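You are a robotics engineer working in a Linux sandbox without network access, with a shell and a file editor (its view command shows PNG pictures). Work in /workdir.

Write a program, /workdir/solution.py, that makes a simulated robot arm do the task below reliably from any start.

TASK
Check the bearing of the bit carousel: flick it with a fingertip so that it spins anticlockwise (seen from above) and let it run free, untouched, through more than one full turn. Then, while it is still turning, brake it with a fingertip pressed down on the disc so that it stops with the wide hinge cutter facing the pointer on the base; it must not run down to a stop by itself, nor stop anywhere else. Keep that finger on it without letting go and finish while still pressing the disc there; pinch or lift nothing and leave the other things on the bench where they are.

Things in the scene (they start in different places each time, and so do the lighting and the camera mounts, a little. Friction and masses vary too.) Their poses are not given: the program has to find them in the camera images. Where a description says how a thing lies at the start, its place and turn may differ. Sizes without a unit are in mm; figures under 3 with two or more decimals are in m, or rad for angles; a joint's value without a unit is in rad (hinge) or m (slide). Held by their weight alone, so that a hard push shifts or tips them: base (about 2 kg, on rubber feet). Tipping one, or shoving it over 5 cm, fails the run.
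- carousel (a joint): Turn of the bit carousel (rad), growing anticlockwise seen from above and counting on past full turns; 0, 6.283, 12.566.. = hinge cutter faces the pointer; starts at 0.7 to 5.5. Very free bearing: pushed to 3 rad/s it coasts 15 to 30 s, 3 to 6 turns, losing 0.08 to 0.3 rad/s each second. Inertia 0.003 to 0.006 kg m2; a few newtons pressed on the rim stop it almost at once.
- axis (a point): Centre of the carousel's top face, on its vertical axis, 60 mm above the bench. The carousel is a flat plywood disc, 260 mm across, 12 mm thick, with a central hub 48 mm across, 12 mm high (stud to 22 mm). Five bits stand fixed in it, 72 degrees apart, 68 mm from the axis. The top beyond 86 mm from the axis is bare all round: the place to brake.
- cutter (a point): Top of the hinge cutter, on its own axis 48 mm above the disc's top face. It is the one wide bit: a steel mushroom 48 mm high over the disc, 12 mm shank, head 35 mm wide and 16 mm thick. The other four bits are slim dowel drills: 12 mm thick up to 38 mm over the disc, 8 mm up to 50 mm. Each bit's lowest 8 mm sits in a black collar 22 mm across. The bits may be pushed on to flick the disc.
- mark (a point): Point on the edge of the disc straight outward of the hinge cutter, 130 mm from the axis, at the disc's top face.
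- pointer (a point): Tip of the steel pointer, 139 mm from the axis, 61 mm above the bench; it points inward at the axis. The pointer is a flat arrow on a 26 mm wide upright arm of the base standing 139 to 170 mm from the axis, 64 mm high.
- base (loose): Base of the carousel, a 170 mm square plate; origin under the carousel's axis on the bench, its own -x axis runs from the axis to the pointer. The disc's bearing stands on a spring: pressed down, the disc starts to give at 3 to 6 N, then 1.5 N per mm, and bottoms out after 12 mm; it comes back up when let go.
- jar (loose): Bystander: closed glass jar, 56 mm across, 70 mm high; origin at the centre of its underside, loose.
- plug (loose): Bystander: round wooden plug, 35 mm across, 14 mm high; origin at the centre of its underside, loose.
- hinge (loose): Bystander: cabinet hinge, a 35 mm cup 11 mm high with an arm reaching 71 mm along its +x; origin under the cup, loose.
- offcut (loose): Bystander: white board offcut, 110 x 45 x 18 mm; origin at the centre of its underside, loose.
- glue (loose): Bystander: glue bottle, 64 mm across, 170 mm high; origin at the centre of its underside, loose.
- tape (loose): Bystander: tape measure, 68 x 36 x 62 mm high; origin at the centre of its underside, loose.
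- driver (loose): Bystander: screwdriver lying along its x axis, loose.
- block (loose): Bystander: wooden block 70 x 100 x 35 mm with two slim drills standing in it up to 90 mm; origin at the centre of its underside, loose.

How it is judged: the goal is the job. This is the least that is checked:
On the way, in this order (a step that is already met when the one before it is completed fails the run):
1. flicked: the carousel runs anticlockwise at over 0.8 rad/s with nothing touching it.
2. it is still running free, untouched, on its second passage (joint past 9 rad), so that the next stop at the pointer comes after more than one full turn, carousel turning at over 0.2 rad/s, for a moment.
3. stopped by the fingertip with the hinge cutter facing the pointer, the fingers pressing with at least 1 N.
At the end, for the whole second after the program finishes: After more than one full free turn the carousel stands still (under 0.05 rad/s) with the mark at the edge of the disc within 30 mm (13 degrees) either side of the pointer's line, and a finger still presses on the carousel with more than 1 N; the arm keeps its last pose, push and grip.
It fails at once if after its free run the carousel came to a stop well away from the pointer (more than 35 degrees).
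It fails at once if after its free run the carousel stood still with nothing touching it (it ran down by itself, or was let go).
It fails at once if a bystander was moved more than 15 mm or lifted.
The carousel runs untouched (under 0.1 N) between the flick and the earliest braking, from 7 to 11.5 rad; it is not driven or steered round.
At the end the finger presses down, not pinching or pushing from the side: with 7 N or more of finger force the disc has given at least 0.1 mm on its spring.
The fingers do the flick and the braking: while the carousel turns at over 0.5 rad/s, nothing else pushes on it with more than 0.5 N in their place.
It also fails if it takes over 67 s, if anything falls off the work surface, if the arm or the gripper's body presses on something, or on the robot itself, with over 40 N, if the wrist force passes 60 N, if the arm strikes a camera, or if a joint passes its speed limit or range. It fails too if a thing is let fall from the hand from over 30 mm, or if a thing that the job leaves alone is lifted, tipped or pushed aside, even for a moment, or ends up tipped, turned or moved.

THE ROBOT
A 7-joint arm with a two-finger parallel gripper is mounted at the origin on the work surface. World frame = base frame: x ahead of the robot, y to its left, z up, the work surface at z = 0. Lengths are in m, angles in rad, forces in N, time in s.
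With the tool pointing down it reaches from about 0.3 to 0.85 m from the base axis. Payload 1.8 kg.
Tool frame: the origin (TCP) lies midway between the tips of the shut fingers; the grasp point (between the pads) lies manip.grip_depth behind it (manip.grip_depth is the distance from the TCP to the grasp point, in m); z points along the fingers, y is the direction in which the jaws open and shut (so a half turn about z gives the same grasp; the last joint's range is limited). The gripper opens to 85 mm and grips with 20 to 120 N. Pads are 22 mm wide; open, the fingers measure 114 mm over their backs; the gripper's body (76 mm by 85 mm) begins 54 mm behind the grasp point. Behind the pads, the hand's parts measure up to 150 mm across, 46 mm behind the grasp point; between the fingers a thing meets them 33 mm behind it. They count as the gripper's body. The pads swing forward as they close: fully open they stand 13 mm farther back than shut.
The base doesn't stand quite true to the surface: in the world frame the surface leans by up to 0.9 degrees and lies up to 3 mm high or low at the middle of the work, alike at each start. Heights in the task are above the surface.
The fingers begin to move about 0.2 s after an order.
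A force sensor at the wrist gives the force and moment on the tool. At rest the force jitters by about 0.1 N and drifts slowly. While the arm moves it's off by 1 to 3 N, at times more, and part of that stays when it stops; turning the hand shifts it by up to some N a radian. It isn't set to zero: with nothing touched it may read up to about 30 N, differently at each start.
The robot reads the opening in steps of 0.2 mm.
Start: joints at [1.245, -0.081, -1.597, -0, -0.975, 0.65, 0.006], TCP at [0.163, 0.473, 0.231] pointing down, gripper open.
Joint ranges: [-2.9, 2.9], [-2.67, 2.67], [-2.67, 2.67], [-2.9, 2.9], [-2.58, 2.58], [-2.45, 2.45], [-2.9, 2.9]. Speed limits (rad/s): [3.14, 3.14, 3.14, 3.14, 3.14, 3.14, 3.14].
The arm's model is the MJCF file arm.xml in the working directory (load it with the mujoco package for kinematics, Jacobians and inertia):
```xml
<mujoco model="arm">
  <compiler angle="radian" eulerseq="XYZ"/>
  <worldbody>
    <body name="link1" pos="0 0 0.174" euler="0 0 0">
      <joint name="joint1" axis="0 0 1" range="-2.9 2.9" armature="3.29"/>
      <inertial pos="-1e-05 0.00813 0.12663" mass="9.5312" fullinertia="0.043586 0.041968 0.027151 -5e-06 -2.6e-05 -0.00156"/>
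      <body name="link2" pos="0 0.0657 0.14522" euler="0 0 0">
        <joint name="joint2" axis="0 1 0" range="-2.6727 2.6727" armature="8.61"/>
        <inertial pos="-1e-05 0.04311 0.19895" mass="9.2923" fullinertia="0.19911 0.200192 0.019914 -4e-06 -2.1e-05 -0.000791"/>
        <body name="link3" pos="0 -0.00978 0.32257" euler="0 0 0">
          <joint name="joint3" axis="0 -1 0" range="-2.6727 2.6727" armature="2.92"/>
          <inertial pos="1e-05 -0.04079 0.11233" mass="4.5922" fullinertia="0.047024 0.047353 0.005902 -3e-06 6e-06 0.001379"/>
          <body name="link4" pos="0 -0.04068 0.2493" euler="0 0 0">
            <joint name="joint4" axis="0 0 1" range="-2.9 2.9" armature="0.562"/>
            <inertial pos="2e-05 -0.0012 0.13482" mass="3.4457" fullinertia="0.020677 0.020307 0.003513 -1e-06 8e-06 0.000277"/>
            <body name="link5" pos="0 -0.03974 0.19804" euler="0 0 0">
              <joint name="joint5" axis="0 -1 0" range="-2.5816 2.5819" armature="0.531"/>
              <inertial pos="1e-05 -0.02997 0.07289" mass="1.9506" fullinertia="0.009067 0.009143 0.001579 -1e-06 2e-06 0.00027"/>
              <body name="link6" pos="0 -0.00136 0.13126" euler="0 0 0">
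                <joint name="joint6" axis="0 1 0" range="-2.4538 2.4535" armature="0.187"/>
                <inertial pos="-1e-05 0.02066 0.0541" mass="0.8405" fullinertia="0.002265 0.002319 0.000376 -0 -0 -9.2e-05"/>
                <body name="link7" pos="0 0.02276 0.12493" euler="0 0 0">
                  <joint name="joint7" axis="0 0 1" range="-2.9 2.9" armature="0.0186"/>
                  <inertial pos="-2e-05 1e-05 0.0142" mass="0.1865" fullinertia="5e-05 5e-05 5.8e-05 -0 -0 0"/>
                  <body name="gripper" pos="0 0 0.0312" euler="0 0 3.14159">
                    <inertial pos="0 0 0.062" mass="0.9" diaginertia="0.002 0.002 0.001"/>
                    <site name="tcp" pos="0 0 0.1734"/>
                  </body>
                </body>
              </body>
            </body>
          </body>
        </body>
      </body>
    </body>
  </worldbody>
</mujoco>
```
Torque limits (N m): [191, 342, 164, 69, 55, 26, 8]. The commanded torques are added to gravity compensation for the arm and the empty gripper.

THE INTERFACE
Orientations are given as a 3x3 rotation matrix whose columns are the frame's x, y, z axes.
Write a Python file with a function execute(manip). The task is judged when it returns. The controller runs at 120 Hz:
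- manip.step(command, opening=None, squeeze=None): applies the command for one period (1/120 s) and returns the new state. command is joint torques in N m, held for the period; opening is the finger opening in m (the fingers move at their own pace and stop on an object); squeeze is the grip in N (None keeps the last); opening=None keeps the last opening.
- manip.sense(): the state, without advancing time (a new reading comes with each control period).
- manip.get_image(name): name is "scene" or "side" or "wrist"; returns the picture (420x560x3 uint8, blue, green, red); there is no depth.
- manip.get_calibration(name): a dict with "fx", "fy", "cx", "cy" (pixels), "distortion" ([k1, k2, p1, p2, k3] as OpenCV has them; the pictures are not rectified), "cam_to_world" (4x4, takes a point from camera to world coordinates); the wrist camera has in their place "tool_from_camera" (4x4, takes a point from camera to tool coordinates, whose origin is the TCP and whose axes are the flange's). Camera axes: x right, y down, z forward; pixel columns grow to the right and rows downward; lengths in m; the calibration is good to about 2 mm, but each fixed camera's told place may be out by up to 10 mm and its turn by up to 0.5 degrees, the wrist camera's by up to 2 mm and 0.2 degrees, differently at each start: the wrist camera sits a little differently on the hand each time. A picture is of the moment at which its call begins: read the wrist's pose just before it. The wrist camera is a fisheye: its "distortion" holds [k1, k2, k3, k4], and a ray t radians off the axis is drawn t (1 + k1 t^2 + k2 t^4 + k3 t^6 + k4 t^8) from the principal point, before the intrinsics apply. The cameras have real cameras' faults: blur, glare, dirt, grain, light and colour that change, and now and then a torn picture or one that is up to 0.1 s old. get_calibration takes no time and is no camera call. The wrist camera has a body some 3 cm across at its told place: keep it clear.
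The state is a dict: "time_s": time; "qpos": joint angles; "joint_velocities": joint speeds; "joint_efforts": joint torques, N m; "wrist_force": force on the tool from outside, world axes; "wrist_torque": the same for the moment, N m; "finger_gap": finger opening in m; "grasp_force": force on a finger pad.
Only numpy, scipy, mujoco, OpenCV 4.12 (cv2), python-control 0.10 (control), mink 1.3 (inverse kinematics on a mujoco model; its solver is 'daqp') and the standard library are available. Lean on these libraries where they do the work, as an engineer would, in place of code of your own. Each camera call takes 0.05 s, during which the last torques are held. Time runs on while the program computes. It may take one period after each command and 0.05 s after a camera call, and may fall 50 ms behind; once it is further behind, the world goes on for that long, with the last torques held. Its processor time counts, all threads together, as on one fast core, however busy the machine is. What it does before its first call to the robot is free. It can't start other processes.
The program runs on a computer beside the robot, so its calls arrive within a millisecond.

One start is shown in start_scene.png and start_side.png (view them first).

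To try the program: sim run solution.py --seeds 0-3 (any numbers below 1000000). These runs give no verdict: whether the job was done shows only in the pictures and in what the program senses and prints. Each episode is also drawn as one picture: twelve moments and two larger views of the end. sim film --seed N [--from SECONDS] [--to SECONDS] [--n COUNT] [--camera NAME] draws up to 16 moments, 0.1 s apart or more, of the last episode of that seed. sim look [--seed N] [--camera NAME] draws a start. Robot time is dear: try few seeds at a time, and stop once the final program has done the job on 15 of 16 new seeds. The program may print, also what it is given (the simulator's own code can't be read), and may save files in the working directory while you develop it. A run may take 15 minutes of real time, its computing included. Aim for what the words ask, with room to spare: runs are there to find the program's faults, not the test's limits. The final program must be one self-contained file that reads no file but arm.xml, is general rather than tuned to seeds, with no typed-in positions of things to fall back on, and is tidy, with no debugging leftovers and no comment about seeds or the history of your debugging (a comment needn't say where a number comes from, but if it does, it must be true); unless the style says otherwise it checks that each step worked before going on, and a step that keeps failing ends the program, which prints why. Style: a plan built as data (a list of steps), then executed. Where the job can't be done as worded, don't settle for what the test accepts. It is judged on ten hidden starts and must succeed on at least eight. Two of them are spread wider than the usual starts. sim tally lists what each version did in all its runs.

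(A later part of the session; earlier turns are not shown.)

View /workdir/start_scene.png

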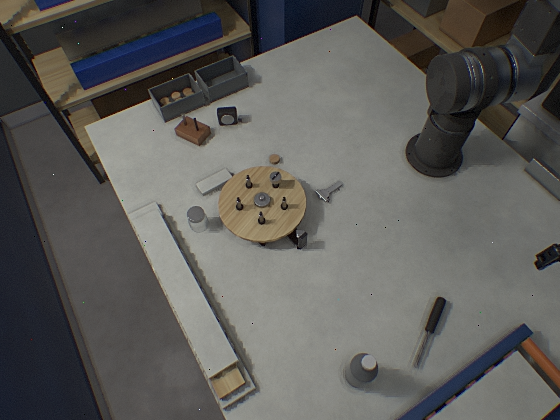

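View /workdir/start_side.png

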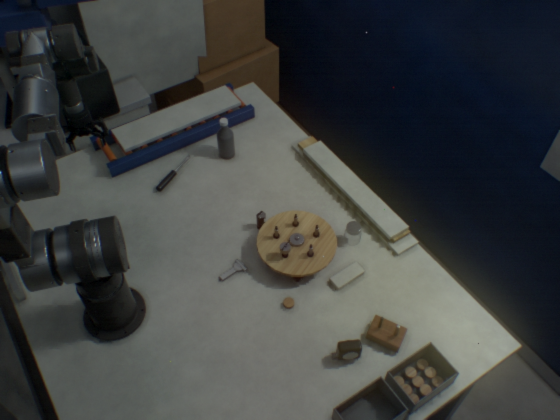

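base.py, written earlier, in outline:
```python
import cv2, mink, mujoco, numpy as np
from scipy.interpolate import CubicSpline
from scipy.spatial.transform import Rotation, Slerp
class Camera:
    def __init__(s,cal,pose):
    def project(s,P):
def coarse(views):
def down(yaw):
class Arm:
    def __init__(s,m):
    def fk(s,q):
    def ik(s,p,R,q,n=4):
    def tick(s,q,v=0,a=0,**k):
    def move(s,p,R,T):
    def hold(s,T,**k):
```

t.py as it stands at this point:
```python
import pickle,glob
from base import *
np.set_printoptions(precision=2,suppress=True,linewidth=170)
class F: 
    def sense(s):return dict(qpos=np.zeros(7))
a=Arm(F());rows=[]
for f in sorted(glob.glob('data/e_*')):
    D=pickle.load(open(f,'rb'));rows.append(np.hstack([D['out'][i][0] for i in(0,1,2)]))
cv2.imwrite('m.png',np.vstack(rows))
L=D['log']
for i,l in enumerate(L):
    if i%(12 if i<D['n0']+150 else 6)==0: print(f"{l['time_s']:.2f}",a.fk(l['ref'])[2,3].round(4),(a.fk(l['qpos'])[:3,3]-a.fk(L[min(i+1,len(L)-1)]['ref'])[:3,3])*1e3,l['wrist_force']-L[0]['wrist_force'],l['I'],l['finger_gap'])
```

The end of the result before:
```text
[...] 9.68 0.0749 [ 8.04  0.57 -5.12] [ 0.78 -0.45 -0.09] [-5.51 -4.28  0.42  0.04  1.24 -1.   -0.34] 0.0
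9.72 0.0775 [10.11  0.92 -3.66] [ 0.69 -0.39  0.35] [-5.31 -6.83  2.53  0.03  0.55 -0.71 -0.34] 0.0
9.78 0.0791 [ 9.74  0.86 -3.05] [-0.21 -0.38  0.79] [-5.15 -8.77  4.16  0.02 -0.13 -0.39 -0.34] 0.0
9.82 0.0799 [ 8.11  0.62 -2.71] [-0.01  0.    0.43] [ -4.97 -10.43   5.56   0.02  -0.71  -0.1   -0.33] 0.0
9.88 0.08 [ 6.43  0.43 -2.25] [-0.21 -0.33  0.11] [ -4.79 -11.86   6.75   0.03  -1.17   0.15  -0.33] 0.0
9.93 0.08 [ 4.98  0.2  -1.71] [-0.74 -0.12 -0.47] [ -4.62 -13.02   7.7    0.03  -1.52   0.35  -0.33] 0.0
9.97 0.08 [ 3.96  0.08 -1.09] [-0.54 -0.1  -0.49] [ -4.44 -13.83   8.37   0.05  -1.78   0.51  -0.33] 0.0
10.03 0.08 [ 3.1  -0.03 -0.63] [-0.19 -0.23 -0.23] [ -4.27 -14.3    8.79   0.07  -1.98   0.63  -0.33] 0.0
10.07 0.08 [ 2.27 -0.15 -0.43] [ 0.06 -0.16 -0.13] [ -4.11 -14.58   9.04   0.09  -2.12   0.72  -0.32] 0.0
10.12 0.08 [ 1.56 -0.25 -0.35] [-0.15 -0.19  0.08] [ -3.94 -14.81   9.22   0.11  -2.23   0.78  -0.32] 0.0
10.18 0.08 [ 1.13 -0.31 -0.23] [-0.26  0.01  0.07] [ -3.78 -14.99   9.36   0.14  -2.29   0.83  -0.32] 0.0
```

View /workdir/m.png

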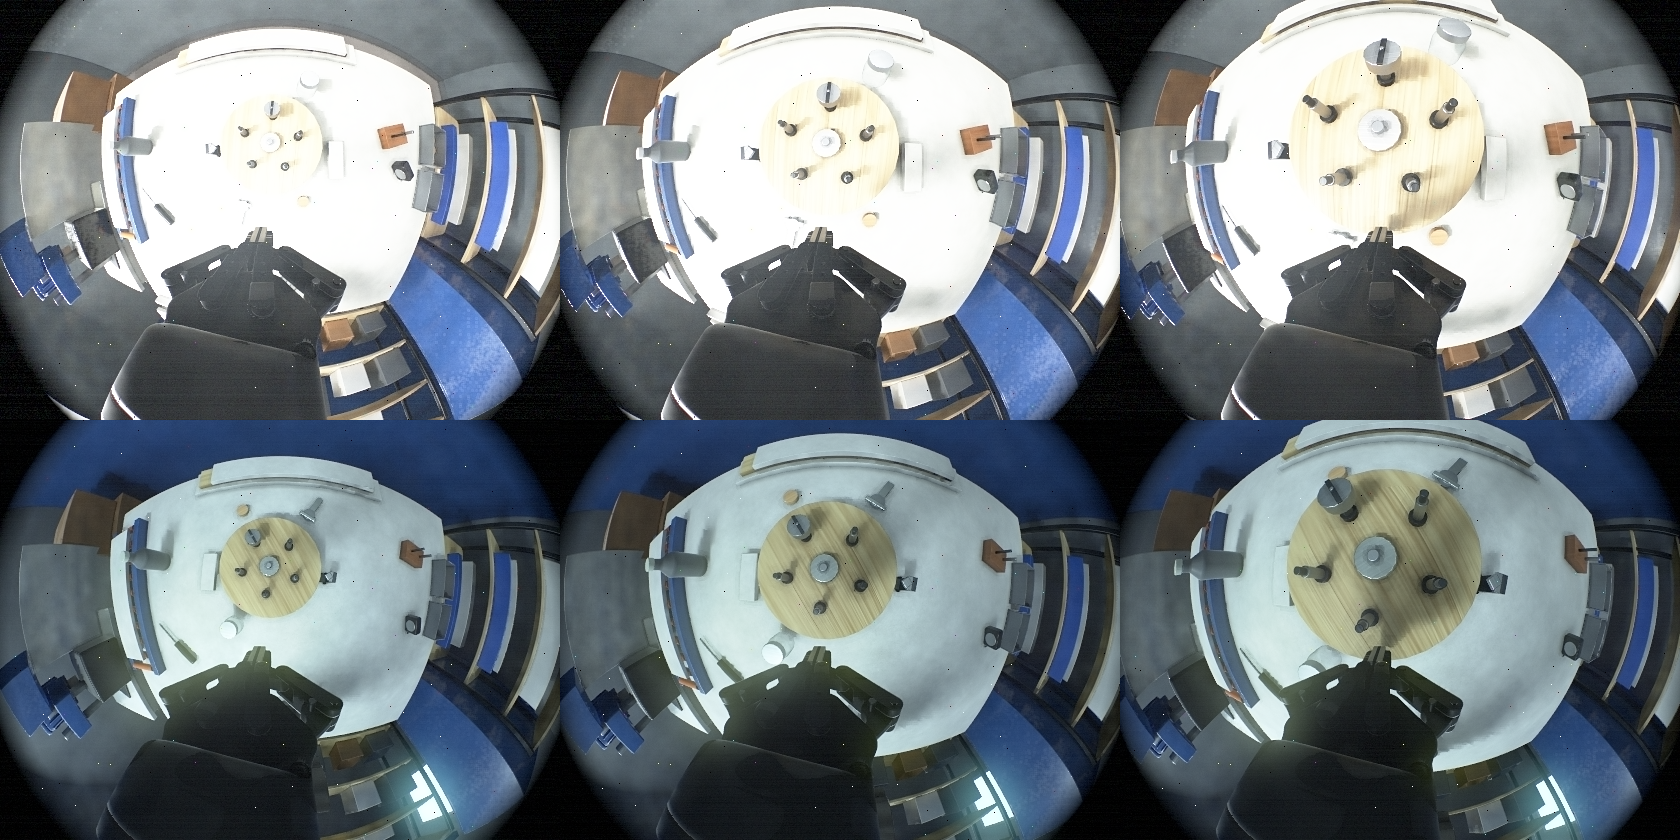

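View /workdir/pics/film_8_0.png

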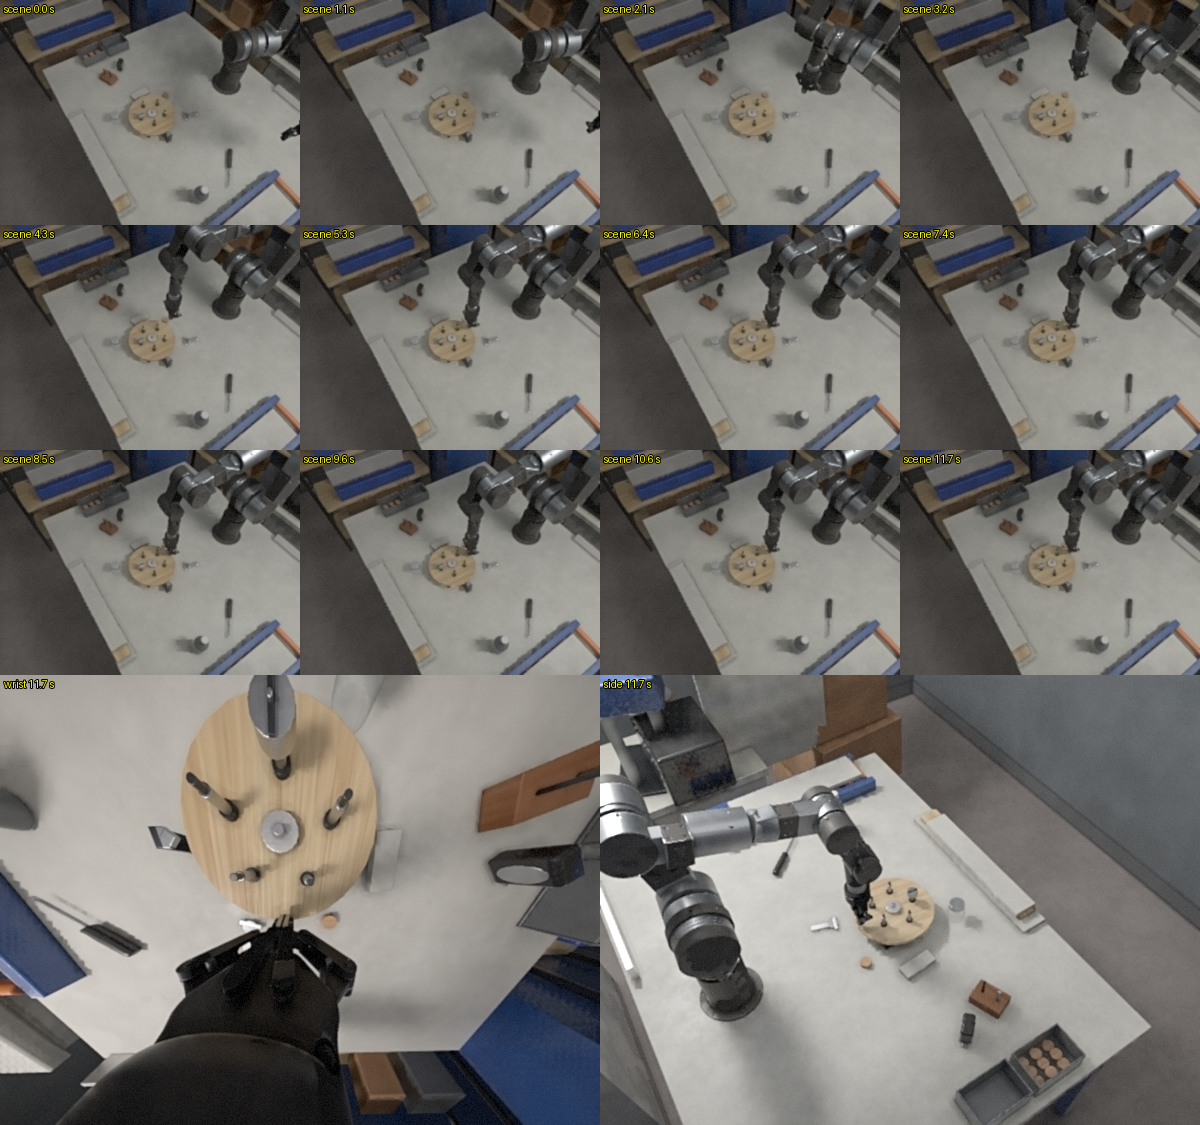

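```bash
cd /workdir; cat > t.py <<'E'
import pickle,glob
from base import *
from scipy.signal import savgol_filter as sg
np.set_printoptions(precision=3,suppress=True,linewidth=170)
class F: 
    def sense(s):return dict(qpos=np.zeros(7))
a=Arm(F());rows=[]
for f in sorted(glob.glob('data/e_*')):
    D=pickle.load(open(f,'rb'));C=D['C'];L=D['log'];r=[]
    f0=L[D['n0']]['wrist_force'][2]
    z=[a.fk(l['qpos'])[2,3] for l in L[D['n0']:] if l['wrist_force'][2]-f0>1.5][0];print(z)
    for i in(0,1,2,7):
        im,c,T,t=D['out'][i];X,Y=np.meshgrid(np.arange(-.2,.2,.001),np.arange(.2,-.2,-.001))
        r.append(cv2.remap(im,Camera(c,T).project(np.stack([X+C[0],Y+C[1],X*0+z],-1)),None,cv2.INTER_CUBIC));cv2.circle(r[-1],(200,200),130,(0,0,255))
    rows.append(np.hstack(r))
    V=np.array([l['joint_velocities'] for l in L]);A=sg(V,9,2,deriv=1,delta=DT,axis=0);R=[]
    for l,ac,v in zip(L,A,V):
        d=a.data;d.qpos[:]=l['qpos'];d.qvel[:]=0;mujoco.mj_forward(a.model,d);g=d.qfrc_bias.copy();d.qvel[:]=v;mujoco.mj_forward(a.model,d);mujoco.mj_fullM(a.model,d,a.M)
        R.append(l['tau']-a.M@ac-(d.qfrc_bias-g))
    R=np.array(R)
    for j in range(7):
        print(j,[ (lo,np.median(R[k,j]).round(2).item()) for lo,hi in[(-2,-.5),(-.5,-.2),(-.2,-.05),(-.05,-.01),(.01,.05),(.05,.2),(.2,.5),(.5,2)] if (k:=(V[:,j]>lo)&(V[:,j]<hi)).sum()>5])
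    print(np.std(V[650:720],0),np.std([l['qpos'] for l in L[650:720]],0)*1e3)
cv2.imwrite('m.png',np.vstack(rows))
E
python t.py
```

View /workdir/m.png

```text
0.06297984955141037
0 [(-2, -13.39), (-0.5, -9.67), (-0.2, -8.68), (-0.05, -7.9), (0.01, 7.96)]
1 [(-2, -18.86), (-0.5, -17.6), (-0.2, -15.69), (-0.05, -14.99), (0.01, 15.45), (0.05, 16.01), (0.2, 16.81)]
2 [(-0.5, -11.22), (-0.2, -10.32), (-0.05, -9.75), (0.01, 9.66), (0.05, 10.11), (0.2, 10.79)]
3 [(-0.05, -2.5)]
4 [(-0.5, -2.81), (-0.2, -2.59), (-0.05, -2.49), (0.01, 2.49), (0.05, 2.63), (0.2, 2.74)]
5 [(-0.5, -1.04), (-0.2, -0.99), (-0.05, -0.94), (0.01, 0.94), (0.05, 0.96)]
6 [(-0.5, -0.44), (-0.2, -0.39), (-0.05, -0.37), (0.01, 0.37), (0.05, 0.39), (0.2, 0.41)]
[0.001 0.001 0.001 0.001 0.001 0.001 0.001] [0.009 0.01  0.009 0.008 0.009 0.01  0.008]
0.06353988772199853
0 [(-2, -12.62), (-0.5, -9.71), (-0.2, -8.66), (-0.05, -7.99)]
1 [(-0.5, -17.4), (-0.2, -15.57), (-0.05, -15.12), (0.01, 15.57), (0.05, 16.07), (0.2, 16.89)]
2 [(-0.5, -10.92), (-0.2, -10.33), (-0.05, -9.73), (0.01, 9.68), (0.05, 10.18), (0.2, 10.69)]
3 [(-0.05, -2.75)]
4 [(-0.2, -2.63), (-0.05, -2.51), (0.01, 2.49), (0.05, 2.62), (0.2, 2.74)]
5 [(-0.5, -1.04), (-0.2, -0.98), (-0.05, -0.94), (0.01, 0.94), (0.05, 0.96)]
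6 [(-0.2, -0.38), (-0.05, -0.37), (0.01, 0.37), (0.05, 0.38), (0.2, 0.41)]
[0.001 0.001 0.001 0.001 0.001 0.001 0.001] [0.008 0.011 0.015 0.008 0.01  0.01  0.008]
```

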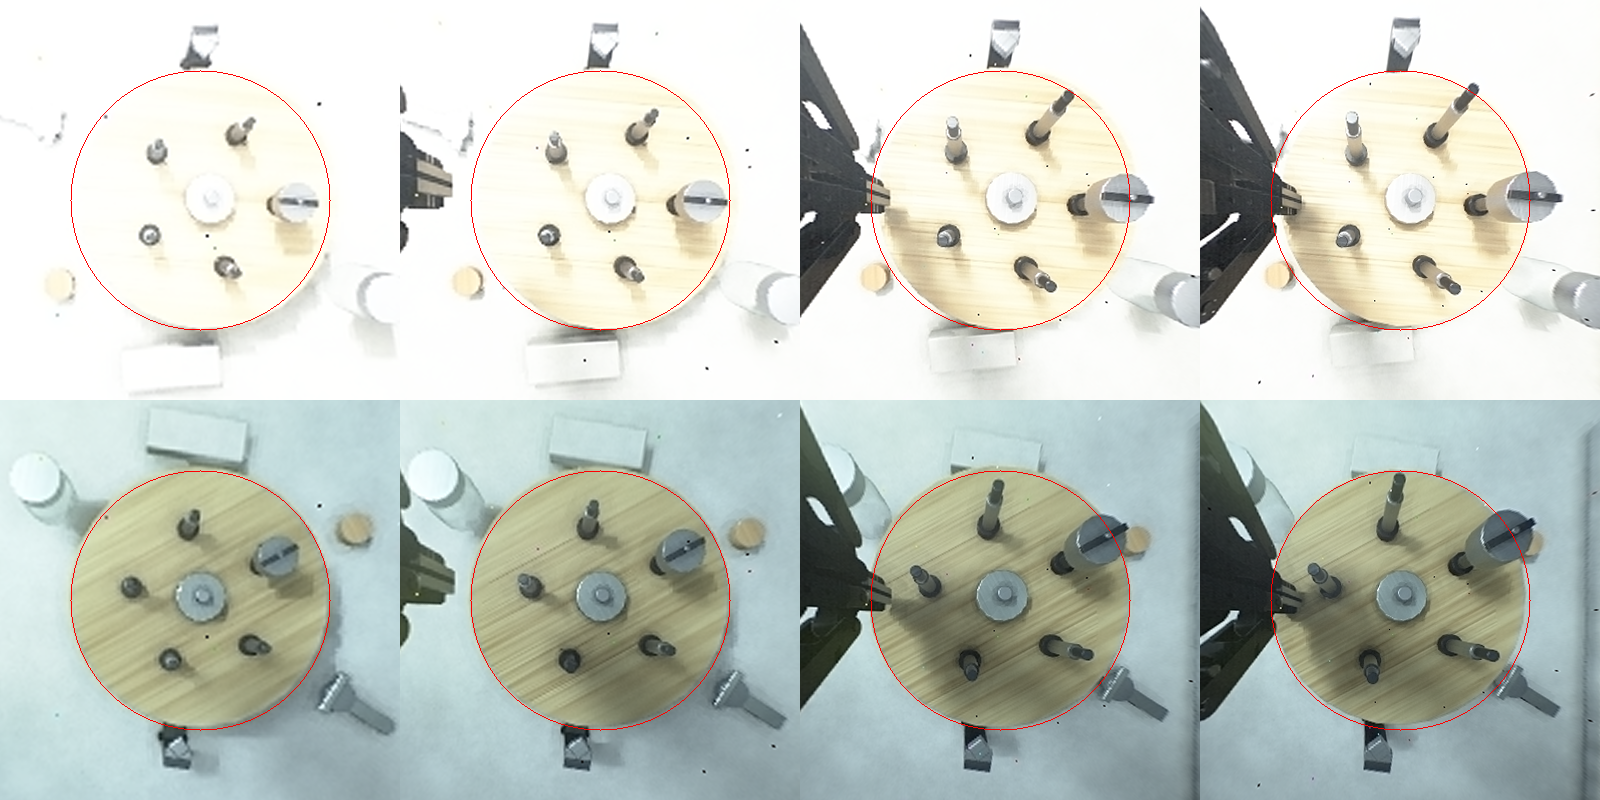

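```bash
cd /workdir; cat > solution.py <<'E'
"""Flick the bit carousel, let it run free, and brake it with the cutter facing the pointer.

The fixed cameras find the disc roughly, the wrist camera measures its axis and the pointer, and
a light touch gives its height. The shut fingertips swipe the bare rim along an arc, then hover
while the wrist camera times the turning disc, and press down at the predicted moment.
Azimuths are angles about the vertical, anticlockwise from the world's x axis.
"""
from collections import namedtuple

import cv2
import mink
import mujoco
import numpy as np
from scipy.interpolate import CubicSpline
from scipy.ndimage import map_coordinates
from scipy.optimize import least_squares, minimize
from scipy.spatial.transform import Rotation, Slerp

DT = 1 / 120
TURN = 2 * np.pi
UP = np.array([0.0, 0.0, 1.0])

# The carousel (m, rad). Heights other than DISC_HEIGHT are above the disc's top face.
DISC_HEIGHT = 0.060
DISC_RADIUS = 0.130
BIT_CIRCLE = 0.068
BIT_PITCH = TURN / 5
BIT_ANGLES = BIT_PITCH * np.arange(5)
COLLAR_HEIGHT = 0.006       # the level at which the collars are looked for
CUTTER_HEIGHT = 0.048
TYPICAL_LOSS = 0.19         # rad/s lost each second

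# The arm.
BANDWIDTH = 32.0            # rad/s
DRY_FRICTION = np.array([7.9, 15.1, 9.6, 2.5, 2.45, 0.93, 0.36])
VISCOUS_FRICTION = np.array([5.5, 6.0, 4.5, 0.9, 0.9, 0.35, 0.15])

# The fingertip's work.
FINGER_RADIUS = 0.116       # from the axis, on the bare rim
HOVER = 0.008
TOUCH_FORCE = 1.5
FLICK_DEPTH = 0.002
FLICK_RATE = 2.9            # rad/s
FLICK_TIMES = (0.20, 0.08, 0.14)    # speeding up, lifting off at full speed, slowing down
FLICK_ARC = FLICK_RATE * np.dot(FLICK_TIMES, (0.5, 1.0, 0.5))
FREE_RUN = TURN + 0.15
BRAKE_DEPTH = 0.008
BRAKE_TIME = 0.36           # of the whole stroke, from hovering to full depth
BRAKE_LAG = 0.015           # the disc stops where it would have been this long after the touch
STOP_TOLERANCE = np.radians(13)


class StepFailed(Exception):
    """A step's check did not hold; the message says why."""


def require(condition, reason):
    if not condition:
        raise StepFailed(reason)


def wrap(angle, period=TURN):
    return (angle + period / 2) % period - period / 2


def radial(azimuth):
    return np.stack([np.cos(azimuth), np.sin(azimuth), np.zeros_like(azimuth)], axis=-1)


def pointing_down(yaw):
    """Tool orientation with the fingers down and the camera's side towards the azimuth yaw."""
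    return np.column_stack([radial(yaw), radial(yaw - TURN / 4), -UP])


def min_jerk(x):
    x = np.clip(x, 0, 1)
    return x ** 3 * (10 - 15 * x + 6 * x * x)


# ---------------------------------------------------------------------------------------- vision

class View:
    """A picture with its camera's calibration and pose."""

    def __init__(self, image, calibration, pose, time):
        self.calibration, self.pose, self.time = calibration, pose, time
        self.log_colour = np.log(cv2.medianBlur(image, 3).astype(np.float32) + 10)

    def pixels(self, points):
        c = self.calibration
        matrix = np.array([[c["fx"], 0, c["cx"]], [0, c["fy"], c["cy"]], [0, 0, 1]])
        distortion = np.array(c["distortion"], float)
        local = (points.reshape(-1, 3) - self.pose[:3, 3]) @ self.pose[:3, :3]
        if "tool_from_camera" in c:
            uv = cv2.fisheye.distortPoints((local[:, :2] / local[:, 2:])[None], matrix, distortion)
        else:
            uv = cv2.projectPoints(local, np.zeros(3), np.zeros(3), matrix, distortion)[0]
        return uv.reshape(len(points), -1, 2).astype(np.float32)

    def sample(self, points):
        """Logarithmic blue, green and red at an array of world points."""
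        colours = cv2.remap(self.log_colour, self.pixels(points), None, cv2.INTER_LINEAR,
                            borderMode=cv2.BORDER_REPLICATE)
        return colours.reshape(points.shape)


def level_grid(centre, reach, step):
    """A level square of points about centre, indexed by x, then y."""
    ticks = np.arange(-round(reach / step), round(reach / step) + 1) * step
    return centre + np.stack(np.meshgrid(ticks, ticks, [0.0], indexing="ij"), axis=-1)[:, :, 0]


def ring_contrast(plane, step, inner, outer):
    """At each place, the mean of plane over the inner band of radii less that over the outer."""
    radius = np.linalg.norm(level_grid(0, outer[1], step), axis=-1)
    a, b = ((radius >= low) & (radius <= high) for low, high in (inner, outer))
    return cv2.filter2D(plane, -1, a / a.sum() - b / b.sum())


def find_disc(views):
    """The centre of the best wood-coloured circle within the arm's reach, and its contrast."""
    step = 0.005
    grid = level_grid(np.array([0.5, 0.0, DISC_HEIGHT]), 0.55, step)
    colour = np.mean([view.sample(grid) for view in views], axis=0)
    score = ring_contrast(colour[..., 2] - colour[..., 0], step,
                          (0.086, DISC_RADIUS - 0.005), (DISC_RADIUS + 0.008, DISC_RADIUS + 0.038))
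    reach = np.hypot(grid[..., 0], grid[..., 1])
    score[(reach < 0.3) | (reach > 0.85)] = -np.inf
    best = np.unravel_index(score.argmax(), score.shape)
    return grid[best], score[best]


class Collars:
    """Finds the five black collars in a view, about a guess of the axis."""

    STEP, REACH = 0.0015, 0.120
    PHASES = np.linspace(0, BIT_PITCH, 144, endpoint=False)

    def __init__(self, view, axis):
        self.axis = axis
        grid = level_grid(axis + COLLAR_HEIGHT * UP, self.REACH, self.STEP)
        self.darkness = -ring_contrast(view.sample(grid)[..., 2], self.STEP,
                                       (0.0, 0.0105), (0.013, 0.019))

    def each(self, shift, phase, radius=BIT_CIRCLE):
        """Darkness of each collar, for axes shifted by shift (x, y) and bits at phase."""
        places = radius * radial(np.add.outer(phase, BIT_ANGLES))[..., :2] + shift
        index = np.moveaxis((places + self.REACH) / self.STEP, -1, 0)
        return map_coordinates(self.darkness, index, order=1, mode="nearest")

    def phase(self):
        """The azimuth of one of the bits, and the collars' median darkness."""
        darkness = self.each(0.0, self.PHASES)
        best = darkness.mean(axis=-1).argmax()
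        return self.PHASES[best], np.median(darkness[best])

    def locate(self):
        """The axis, the azimuth of one of the bits, and the collars' median darkness."""
        shifts = level_grid(0, 0.03, 0.003)[..., :2].reshape(-1, 2)
        phases = self.PHASES[::4]
        score = self.each(shifts[:, None, None], phases).mean(axis=-1)
        i, j = np.unravel_index(score.argmax(), score.shape)
        start = np.array([*shifts[i], phases[j], BIT_CIRCLE])
        simplex = start + np.vstack([np.zeros(4), np.diag([0.002, 0.002, 0.03, 0.002])])
        x, y, phase, radius = minimize(
            lambda p: -self.each(p[:2], p[2], p[3]).mean(), start, method="Nelder-Mead",
            options={"initial_simplex": simplex}).x
        return self.axis + [x, y, 0], phase, np.median(self.each([x, y], phase, radius))


def bit_patches(view, axis, azimuths, height, along, across):
    """Colours on a level patch at each azimuth, indexed by azimuth, radius, sideways offset."""
    outward = radial(azimuths)[:, None, None]
    sideways = radial(azimuths + TURN / 4)[:, None, None]
    return view.sample(axis + height * UP + outward * along[:, None, None] + sideways * across[:, None])


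def cutter_likeness(view, axis, phase):
    """For each of the five bits, how much its top looks like the wide steel head."""
    ticks = np.arange(-0.016, 0.0161, 0.002)
    patches = bit_patches(view, axis, phase + BIT_ANGLES, CUTTER_HEIGHT, BIT_CIRCLE + ticks, ticks)
    radius = np.hypot(ticks[:, None], ticks)
    greyness = (patches[..., 0] - patches[..., 2])[:, (radius > 0.007) & (radius < 0.016)].mean(axis=1)
    return greyness - greyness.mean()


def find_pointer(view, axis):
    """The azimuth of the dark, 26 mm wide arm just outside the disc, and its contrast."""
    azimuths = np.radians(np.arange(0, 360, 0.25))
    across = np.arange(-0.023, 0.0231, 0.002)
    profile = bit_patches(view, axis, azimuths, 0.0, np.arange(0.135, 0.168, 0.004), across).mean(axis=(1, 3))
    core = profile[:, np.abs(across) < 0.012].mean(axis=1)
    left, right = (profile[:, side * across > 0.014].mean(axis=1) for side in (1, -1))
    contrast = np.minimum(left, right) - core
    best = contrast.argmax()
    return azimuths[best], contrast[best]


class Spin:
    """The coasting disc's azimuth against time, fitted to sightings of its five-fold pattern."""

    def __init__(self):
        self.times, self.phases, self.likeness = [], [], []
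        self.motion = None      # azimuth of the followed bit, rate and loss at the first sighting

    def add(self, time, phase, likeness):
        self.times.append(time)
        self.phases.append(phase)
        self.likeness.append(likeness)

    def azimuth(self, time, motion=None):
        start, rate, loss = self.motion if motion is None else motion
        t = np.asarray(time) - self.times[0]
        return start + rate * t - loss * t * t / 2

    def rate(self, time):
        return self.motion[1] - self.motion[2] * (time - self.times[0])

    def misses(self, motion=None):
        return wrap(np.array(self.phases) - self.azimuth(self.times, motion), BIT_PITCH)

    def fit(self):
        """Refit, giving stale or torn pictures next to no weight."""
        if self.motion is None:
            t = np.array(self.times) - self.times[0]
            rates = np.arange(-1.0, 5.0, 0.02)
            agreement = np.exp(5j * (np.array(self.phases) - np.outer(rates, t))).sum(axis=1)
            best = np.abs(agreement).argmax()
            self.motion = np.array([np.angle(agreement[best]) / 5, rates[best], TYPICAL_LOSS])
        self.motion = least_squares(
            lambda m: np.append(self.misses(m) / 0.015, (m[2] - TYPICAL_LOSS) / 0.1),
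            self.motion, loss="cauchy").x

    def trusted(self):
        return np.abs(self.misses()) < 0.05

    def cutter(self):
        """The cutter's angle ahead of the followed bit, and its lead over the next likeliest bit."""
        steps = np.round((np.array(self.phases) - self.azimuth(self.times)) / BIT_PITCH).astype(int)
        votes = np.mean([np.roll(likeness, step) for likeness, step in zip(self.likeness, steps)], axis=0)
        second, first = np.sort(votes)[-2:]
        return BIT_ANGLES[votes.argmax()], first - second

    def time_at(self, azimuth):
        """When the followed bit gets to azimuth; None if the disc runs down before that."""
        start, rate, loss = self.motion
        square = rate * rate - 2 * loss * (azimuth - start)
        return self.times[0] + 2 * (azimuth - start) / (rate + np.sqrt(square)) if square > 0 else None


# ------------------------------------------------------------------------------------------- arm

class Arm:
    """Computed-torque control of joint paths, with friction feed-forward."""

    def __init__(self, manip):
        self.manip = manip
        self.model = mujoco.MjModel.from_xml_path("arm.xml")
        self.data = mujoco.MjData(self.model)
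        self.inertia = np.zeros((7, 7))
        self.configuration = mink.Configuration(self.model)
        self.tool_task = mink.FrameTask("tcp", "site", position_cost=1.0, orientation_cost=0.5)
        self.forearm_task = mink.PostureTask(self.model, cost=[0, 0, 0, 0.05, 0, 0, 0])
        self.forearm_task.set_target(np.zeros(7))
        self.state = manip.sense()
        self.goal = self.state["qpos"].copy()

    @property
    def time(self):
        return self.state["time_s"]

    def tool_pose(self, joints=None):
        self.data.qpos[:] = self.state["qpos"] if joints is None else joints
        mujoco.mj_kinematics(self.model, self.data)
        pose = np.eye(4)
        pose[:3, :3] = self.data.site("tcp").xmat.reshape(3, 3)
        pose[:3, 3] = self.data.site("tcp").xpos
        return pose

    def solve(self, positions, rotations):
        """Joint angles for a run of nearby tool poses that begins at the present goal."""
        self.configuration.update(self.goal)
        joints = []
        for position, rotation in zip(positions, rotations):
            self.tool_task.set_target(
                mink.SE3.from_rotation_and_translation(mink.SO3.from_matrix(rotation), position))
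            for _ in range(4):
                change = mink.solve_ik(self.configuration, [self.tool_task, self.forearm_task],
                                       1.0, "daqp", damping=1e-6)
                self.configuration.integrate_inplace(change, 1.0)
            joints.append(self.configuration.q.copy())
            require(np.linalg.norm(self.tool_pose(joints[-1])[:3, 3] - position) < 0.001,
                    f"the tool cannot reach {position.round(3)}")
        return np.array(joints)

    def line(self, position, rotation, duration, progress=min_jerk):
        """A joint path (a spline of time) that takes the tool straight to a pose."""
        start = self.tool_pose(self.goal)
        knots = np.linspace(0, 1, 9)
        turning = Slerp([0, 1], Rotation.from_matrix([start[:3, :3], rotation]))
        joints = self.solve(start[:3, 3] + np.outer(knots, position - start[:3, 3]),
                            turning(knots).as_matrix())
        x = np.linspace(0, 1, 41)
        return CubicSpline(x * duration, CubicSpline(knots, joints)(progress(x)))

    def tick(self, speed=0.0, acceleration=0.0):
        self.data.qpos[:] = self.state["qpos"]
        mujoco.mj_forward(self.model, self.data)
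        mujoco.mj_fullM(self.model, self.data, self.inertia)
        error = self.goal - self.state["qpos"]
        torque = self.inertia @ (acceleration + BANDWIDTH ** 2 * error
                                 + 1.7 * BANDWIDTH * (speed - self.state["joint_velocities"]))
        torque += 0.95 * DRY_FRICTION * np.tanh((speed + 10 * error) / 0.004) + VISCOUS_FRICTION * speed
        self.state = self.manip.step(torque)

    def rest(self, duration=DT, **gripper):
        """No torque: the joints' friction holds the arm while the program looks or computes."""
        for _ in range(round(duration / DT)):
            self.state = self.manip.step(np.zeros(7), **gripper)

    def follow(self, path, start=None, until=None, settle=0.1):
        """Run a path from the time start (default now); True if until() cut it short."""
        self.state = self.manip.sense()
        start = self.time if start is None else start
        while self.time < start:
            self.tick()
        stopped = False
        while (t := self.time - start) < path.x[-1] and not stopped:
            self.goal = path(t)
            self.tick(path(t, 1), path(t + DT / 2, 2))
            stopped = until is not None and until()
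        if not stopped:
            self.goal = path(path.x[-1])
        for _ in range(round(settle / DT)):
            self.tick()
        self.rest()
        return stopped

    def move(self, position, rotation):
        start = self.tool_pose(self.goal)
        distance = np.linalg.norm(position - start[:3, 3])
        angle = Rotation.from_matrix(start[:3, :3].T @ rotation).magnitude()
        self.follow(self.line(position, rotation, 0.3 + max(3.0 * distance, 1.2 * angle)))
        miss = np.linalg.norm(self.tool_pose()[:3, 3] - position)
        require(miss < 0.003, f"the tool ended {miss * 1000:.0f} mm from its goal")

    def upward_force(self, duration=0.1):
        readings = []
        for _ in range(round(duration / DT)):
            self.rest()
            readings.append(self.state["wrist_force"][2])
        return np.mean(readings)

    def look(self, name="wrist", pictures=1):
        """A view from the resting arm; the median of several pictures drops torn or stale ones."""
        self.rest()
        calibration, time = self.manip.get_calibration(name), self.time
        if name == "wrist":
            pose = self.tool_pose() @ calibration["tool_from_camera"]
        else:
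            pose = np.array(calibration["cam_to_world"])
        images = [self.manip.get_image(name) for _ in range(pictures)]
        image = images[0] if pictures == 1 else np.median(images, axis=0).astype(np.uint8)
        self.state = self.manip.sense()
        return View(image, calibration, pose, time)


# ------------------------------------------------------------------------------------------- job

class Job:
    """The steps of the job, and what they have found out so far."""

    def __init__(self, manip):
        self.arm = Arm(manip)
        self.camera_in_tool = np.array(manip.get_calibration("wrist")["tool_from_camera"])[:3, 3]
        self.axis = None            # centre of the disc's top face
        self.pointer = None         # azimuth of the pointer
        self.near_side = None       # azimuth of the rim's point nearest the robot
        self.release_time = None
        self.spin = None
        self.brake_path = None
        self.brake_start = None
        self.unloaded_force = None

    def rim_pose(self, arc, height):
        """Tool pose over the rim, arc radians on from the near side.

        The hand turns by only half the arc, which keeps its last joint within its speed limit.
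        """
        position = self.axis + FINGER_RADIUS * radial(self.near_side + arc)
        position[2] = height
        return position, pointing_down(self.near_side + np.pi + arc / 2)

    def view_from(self, camera_position):
        rotation = pointing_down(self.near_side + np.pi)
        self.arm.move(camera_position - rotation @ self.camera_in_tool, rotation)
        self.arm.rest(0.1)
        return self.measure_axis()

    def measure_axis(self):
        view = self.arm.look(pictures=3)
        axis, _, darkness = Collars(view, self.axis).locate()
        require(darkness > 0.25, "the wrist camera does not show the five collars")
        self.axis = axis
        return view

    def touch(self, arc, clearance):
        """Lower the fingertip gently on to the rim from clearance; returns the rim's height."""
        arm = self.arm
        arm.move(*self.rim_pose(arc, self.axis[2] + clearance))
        unloaded = arm.upward_force()
        forces, heights = [], []

        def touching():
            forces.append(arm.state["wrist_force"][2] - unloaded)
            heights.append(arm.tool_pose()[2, 3])
            return len(forces) > 20 and np.mean(forces[-5:]) > TOUCH_FORCE

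        path = arm.line(*self.rim_pose(arc, self.axis[2] - 0.012), (clearance + 0.012) / 0.012,
                        progress=lambda x: x)
        require(arm.follow(path, until=touching), "the fingertip found no disc")
        require(arm.upward_force() - unloaded > TOUCH_FORCE / 2, "the touch on the disc did not last")
        return np.mean(heights[-5:])

    def shut_fingers(self):
        self.arm.rest(1.0, opening=0.0, squeeze=40)
        require(self.arm.state["finger_gap"] < 0.002, "the fingers did not shut")

    def find_carousel(self):
        self.axis, contrast = find_disc([self.arm.look(name) for name in ("scene", "side")])
        require(contrast > 0.1, "the fixed cameras show no wooden disc")
        self.near_side = np.arctan2(self.axis[1], self.axis[0]) + np.pi

    def find_pointer(self):
        """Spot the pointer from high up, then measure it from over its own line, free of parallax."""
        view = self.view_from(self.axis + 0.05 * radial(self.near_side) + 0.34 * UP)
        rough, _ = find_pointer(view, self.axis)
        view = self.view_from(self.axis + 0.075 * radial(rough) + 0.27 * UP)
        self.pointer, contrast = find_pointer(view, self.axis)
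        require(contrast > 0.15, "the wrist camera does not show the pointer")
        require(abs(wrap(self.pointer - rough)) < 0.1, "two views disagree about the pointer")

    def gauge_braking_place(self):
        """Touch the rim where the brake will press, and measure the axis from the hovering pose."""
        self.arm.move(*self.rim_pose(FLICK_ARC / 2, self.axis[2] + 0.09))
        self.axis[2] = self.touch(FLICK_ARC / 2, 0.016)
        self.arm.move(*self.rim_pose(FLICK_ARC / 2, self.axis[2] + HOVER))
        self.measure_axis()

    def flick(self):
        arm = self.arm
        pressed = self.touch(-FLICK_ARC / 2, HOVER) - FLICK_DEPTH
        arm.move(*self.rim_pose(-FLICK_ARC / 2, pressed))
        speeding, lifting, slowing = FLICK_TIMES
        t = np.linspace(0, sum(FLICK_TIMES), 43)
        rate = FLICK_RATE * (min_jerk(t / speeding) - min_jerk((t - speeding - lifting) / slowing))
        arcs = CubicSpline(t, rate).antiderivative()(t) - FLICK_ARC / 2
        rise = min_jerk((t - speeding + 0.04) / (lifting + 0.10))
        heights = pressed + (self.axis[2] + HOVER - pressed) * rise
        poses = [self.rim_pose(arc, height) for arc, height in zip(arcs, heights)]
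        path = CubicSpline(t, arm.solve(*zip(*poses)))
        arm.rest()
        self.release_time = arm.time + speeding + lifting
        arm.follow(path)
        self.spin = Spin()
        while len(self.spin.times) < 6:
            self.sight()
        self.spin.fit()
        rate = self.spin.rate(arm.time)
        require(rate > 1.5, f"the disc turns at only {rate:.2f} rad/s")

    def sight(self):
        view = self.arm.look()
        phase, _ = Collars(view, self.axis).phase()
        self.spin.add(view.time, phase, cutter_likeness(view, self.axis, phase))

    def time_free_run(self):
        """Watch the disc until it is time to brake for the first passage after a full free turn."""
        arm, spin = self.arm, self.spin
        self.unloaded_force = arm.upward_force(0.05)
        self.brake_path = arm.line(*self.rim_pose(FLICK_ARC / 2, self.axis[2] - BRAKE_DEPTH), BRAKE_TIME)
        lead = BRAKE_TIME / 2 + BRAKE_LAG
        while True:
            self.sight()
            spin.fit()
            offset, margin = spin.cutter()
            earliest = spin.azimuth(self.release_time) + FREE_RUN
            arrival = spin.time_at(earliest + (self.pointer - offset - earliest) % TURN)
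            require(spin.rate(arm.time) > 0.3, "the disc is running down before the cutter comes round")
            if arrival is not None and arrival - lead < arm.time + 0.12:
                break
        print('DBG', len(spin.times), spin.motion, spin.trusted().mean(), np.std(spin.misses()[spin.trusted()]), margin, spin.rate(arrival), spin.azimuth(arrival)-spin.azimuth(self.release_time))
        require(spin.trusted().mean() > 0.5, "the pictures do not fit a freely coasting disc")
        require(arrival - lead > arm.time - 0.02, "the moment to brake was missed")
        self.brake_start = arrival - lead

    def brake(self):
        self.arm.follow(self.brake_path, start=self.brake_start, settle=0.3)
        force = self.arm.upward_force() - self.unloaded_force
        print('DBG force', force)
        require(force > 4.0, f"the fingertip presses with only {force:.1f} N")

    def confirm_stop(self):
        sunk = self.axis - 0.5 * BRAKE_DEPTH * UP
        phases = []
        for _ in range(2):
            view = self.arm.look(pictures=3)
            axis, phase, _ = Collars(view, sunk).locate()
            phases.append(phase)
        require(abs(wrap(phases[1] - phases[0], BIT_PITCH)) < 0.02, "the disc still turns")
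        error = wrap(phase + BIT_ANGLES[cutter_likeness(view, axis, phase).argmax()] - self.pointer)
        require(abs(error) < STOP_TOLERANCE, f"the cutter stopped {np.degrees(error):+.0f} degrees from the pointer")
        print(f"Stopped with the cutter {np.degrees(error):+.1f} degrees from the pointer.")


Step = namedtuple("Step", "name action tries")

PLAN = [
    Step("shut the fingers", Job.shut_fingers, 2),
    Step("find the carousel", Job.find_carousel, 3),
    Step("find the pointer", Job.find_pointer, 3),
    Step("gauge the braking place", Job.gauge_braking_place, 2),
    Step("flick the disc", Job.flick, 2),
    Step("time the free run", Job.time_free_run, 1),
    Step("brake", Job.brake, 1),
    Step("confirm the stop", Job.confirm_stop, 2),
]


def execute(manip):
    job = Job(manip)
    for step in PLAN:
        for attempt in range(1, step.tries + 1):
            try:
                step.action(job)
                break
            except StepFailed as reason:
                print(f"Step '{step.name}', try {attempt} of {step.tries}: {reason}.")
        else:
            print(f"Giving up: could not {step.name}.")
            return
E
cat > dev.py <<'E'
import sys,pickle,time,numpy as np;sys.path.insert(0,'/workdir')
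import solution as S
class P:
    def __init__(s,m):s.m=m;s.log=[];s.ims=[];s.job=None
    def __getattr__(s,k):return getattr(s.m,k)
    def step(s,c,**k):
        r=s.m.step(c,**k);s.log.append(dict(r,tau=c,goal=s.job.arm.goal.copy()));return r
    def get_image(s,n):
        st=s.m.sense();im=s.m.get_image(n);s.ims.append((n,im,st['time_s'],st['qpos']));return im
def execute(m):
    p=P(m);marks=[];init=S.Job.__init__
    def ini(j,mm):p.job=j;init(j,mm)
    S.Job.__init__=ini
    def w(st):
        def f(j):
            marks.append((st.name,len(p.log),len(p.ims),None if j.axis is None else j.axis.copy()));st.action(j)
        return S.Step(st.name,f,st.tries)
    S.PLAN[:]=[w(s) for s in S.PLAN]
    try:S.execute(p)
    finally:
        j=p.job;tag=time.time_ns();print(tag)
        pickle.dump(dict(log=p.log,ims=p.ims,marks=marks,cal={n:m.get_calibration(n) for n in('scene','side','wrist')},job={k:v for k,v in vars(j).items() if k not in('arm',)}),open(f'data/r_{tag}.pkl','wb'))
E
cat > t.py <<'E'
import pickle,glob,time
from solution import *
for f in sorted(glob.glob('data/g_*')):
    D=pickle.load(open(f,'rb'));print(find_disc([View(*D[n],D[n][1]['cam_to_world'],0) for n in('scene','side')]))
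for f in sorted(glob.glob('data/e_*')):
    D=pickle.load(open(f,'rb'))
    for i in (0,1,2,3,7):
        t=time.time();v=View(*D['out'][i]);c=Collars(v,D['C']+[0,0,.003]);t1=time.time();a,p,d=c.locate();t2=time.time()
        print(a.round(4),np.degrees(p).round(1),d,cutter_likeness(v,a,p).round(2),np.array(find_pointer(v,a))*[57.3,1],t1-t,t2-t1)
E
python t.py
```

```text
(array([0.605, 0.035, 0.06 ]), np.float32(0.3057983))
(array([ 0.6 , -0.03,  0.06]), np.float32(0.30281))
(array([0.575, 0.06 , 0.06 ]), np.float32(0.33645484))
(array([ 0.535, -0.04 ,  0.06 ]), np.float32(0.29037833))
(array([0.605, 0.02 , 0.06 ]), np.float32(0.3179104))
(array([ 0.555, -0.08 ,  0.06 ]), np.float32(0.3254449))
[ 0.5428 -0.0396  0.063 ] 66.9 0.4034418 [-0.02  0.01  0.   -0.05  0.05] [94.506961    0.28608036] 0.002739429473876953 0.006372213363647461
[ 0.5421 -0.0399  0.063 ] 67.2 0.5079457 [-0.03  0.01 -0.01 -0.06  0.09] [93.00685051  0.33930159] 0.0031652450561523438 0.004811525344848633
[ 0.542  -0.0403  0.063 ] 67.1 0.61607265 [-0.02  0.02 -0.07 -0.07  0.14] [92.75683209  0.38703823] 0.0031745433807373047 0.005009174346923828
[ 0.542  -0.0402  0.063 ] 67.1 0.62073517 [-0.02  0.02 -0.08 -0.07  0.14] [93.00685051  0.38789034] 0.0032668113708496094 0.004974365234375
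[ 0.5408 -0.0414  0.063 ] 67.5 0.6414452 [ 0.02  0.02 -0.11 -0.07  0.15] [92.25679526  0.41350317] 0.00289154052734375 0.007299900054931641
[0.5743 0.0622 0.063 ] 28.2 0.52596384 [ 0.22 -0.05 -0.05 -0.07 -0.05] [261.26924404   0.31747484] 0.0034465789794921875 0.007235527038574219
[0.5737 0.0618 0.063 ] 28.5 0.5556676 [ 0.24 -0.06 -0.04 -0.07 -0.08] [262.01929928   0.41555452] 0.002887248992919922 0.00603175163269043
[0.5734 0.0625 0.063 ] 28.3 0.65113014 [ 0.28 -0.06 -0.04 -0.08 -0.1 ] [262.51933612   0.53530025] 0.0028634071350097656 0.005664348602294922
[0.5734 0.0626 0.063 ] 28.2 0.6508337 [ 0.27 -0.06 -0.04 -0.07 -0.1 ] [262.2693177    0.53424501] 0.002917766571044922 0.00643467903137207
[0.573  0.0617 0.063 ] 28.2 0.7180484 [ 0.27 -0.02 -0.07 -0.12 -0.06] [262.51933612   0.54737949] 0.0031828880310058594 0.0056765079498291016
```

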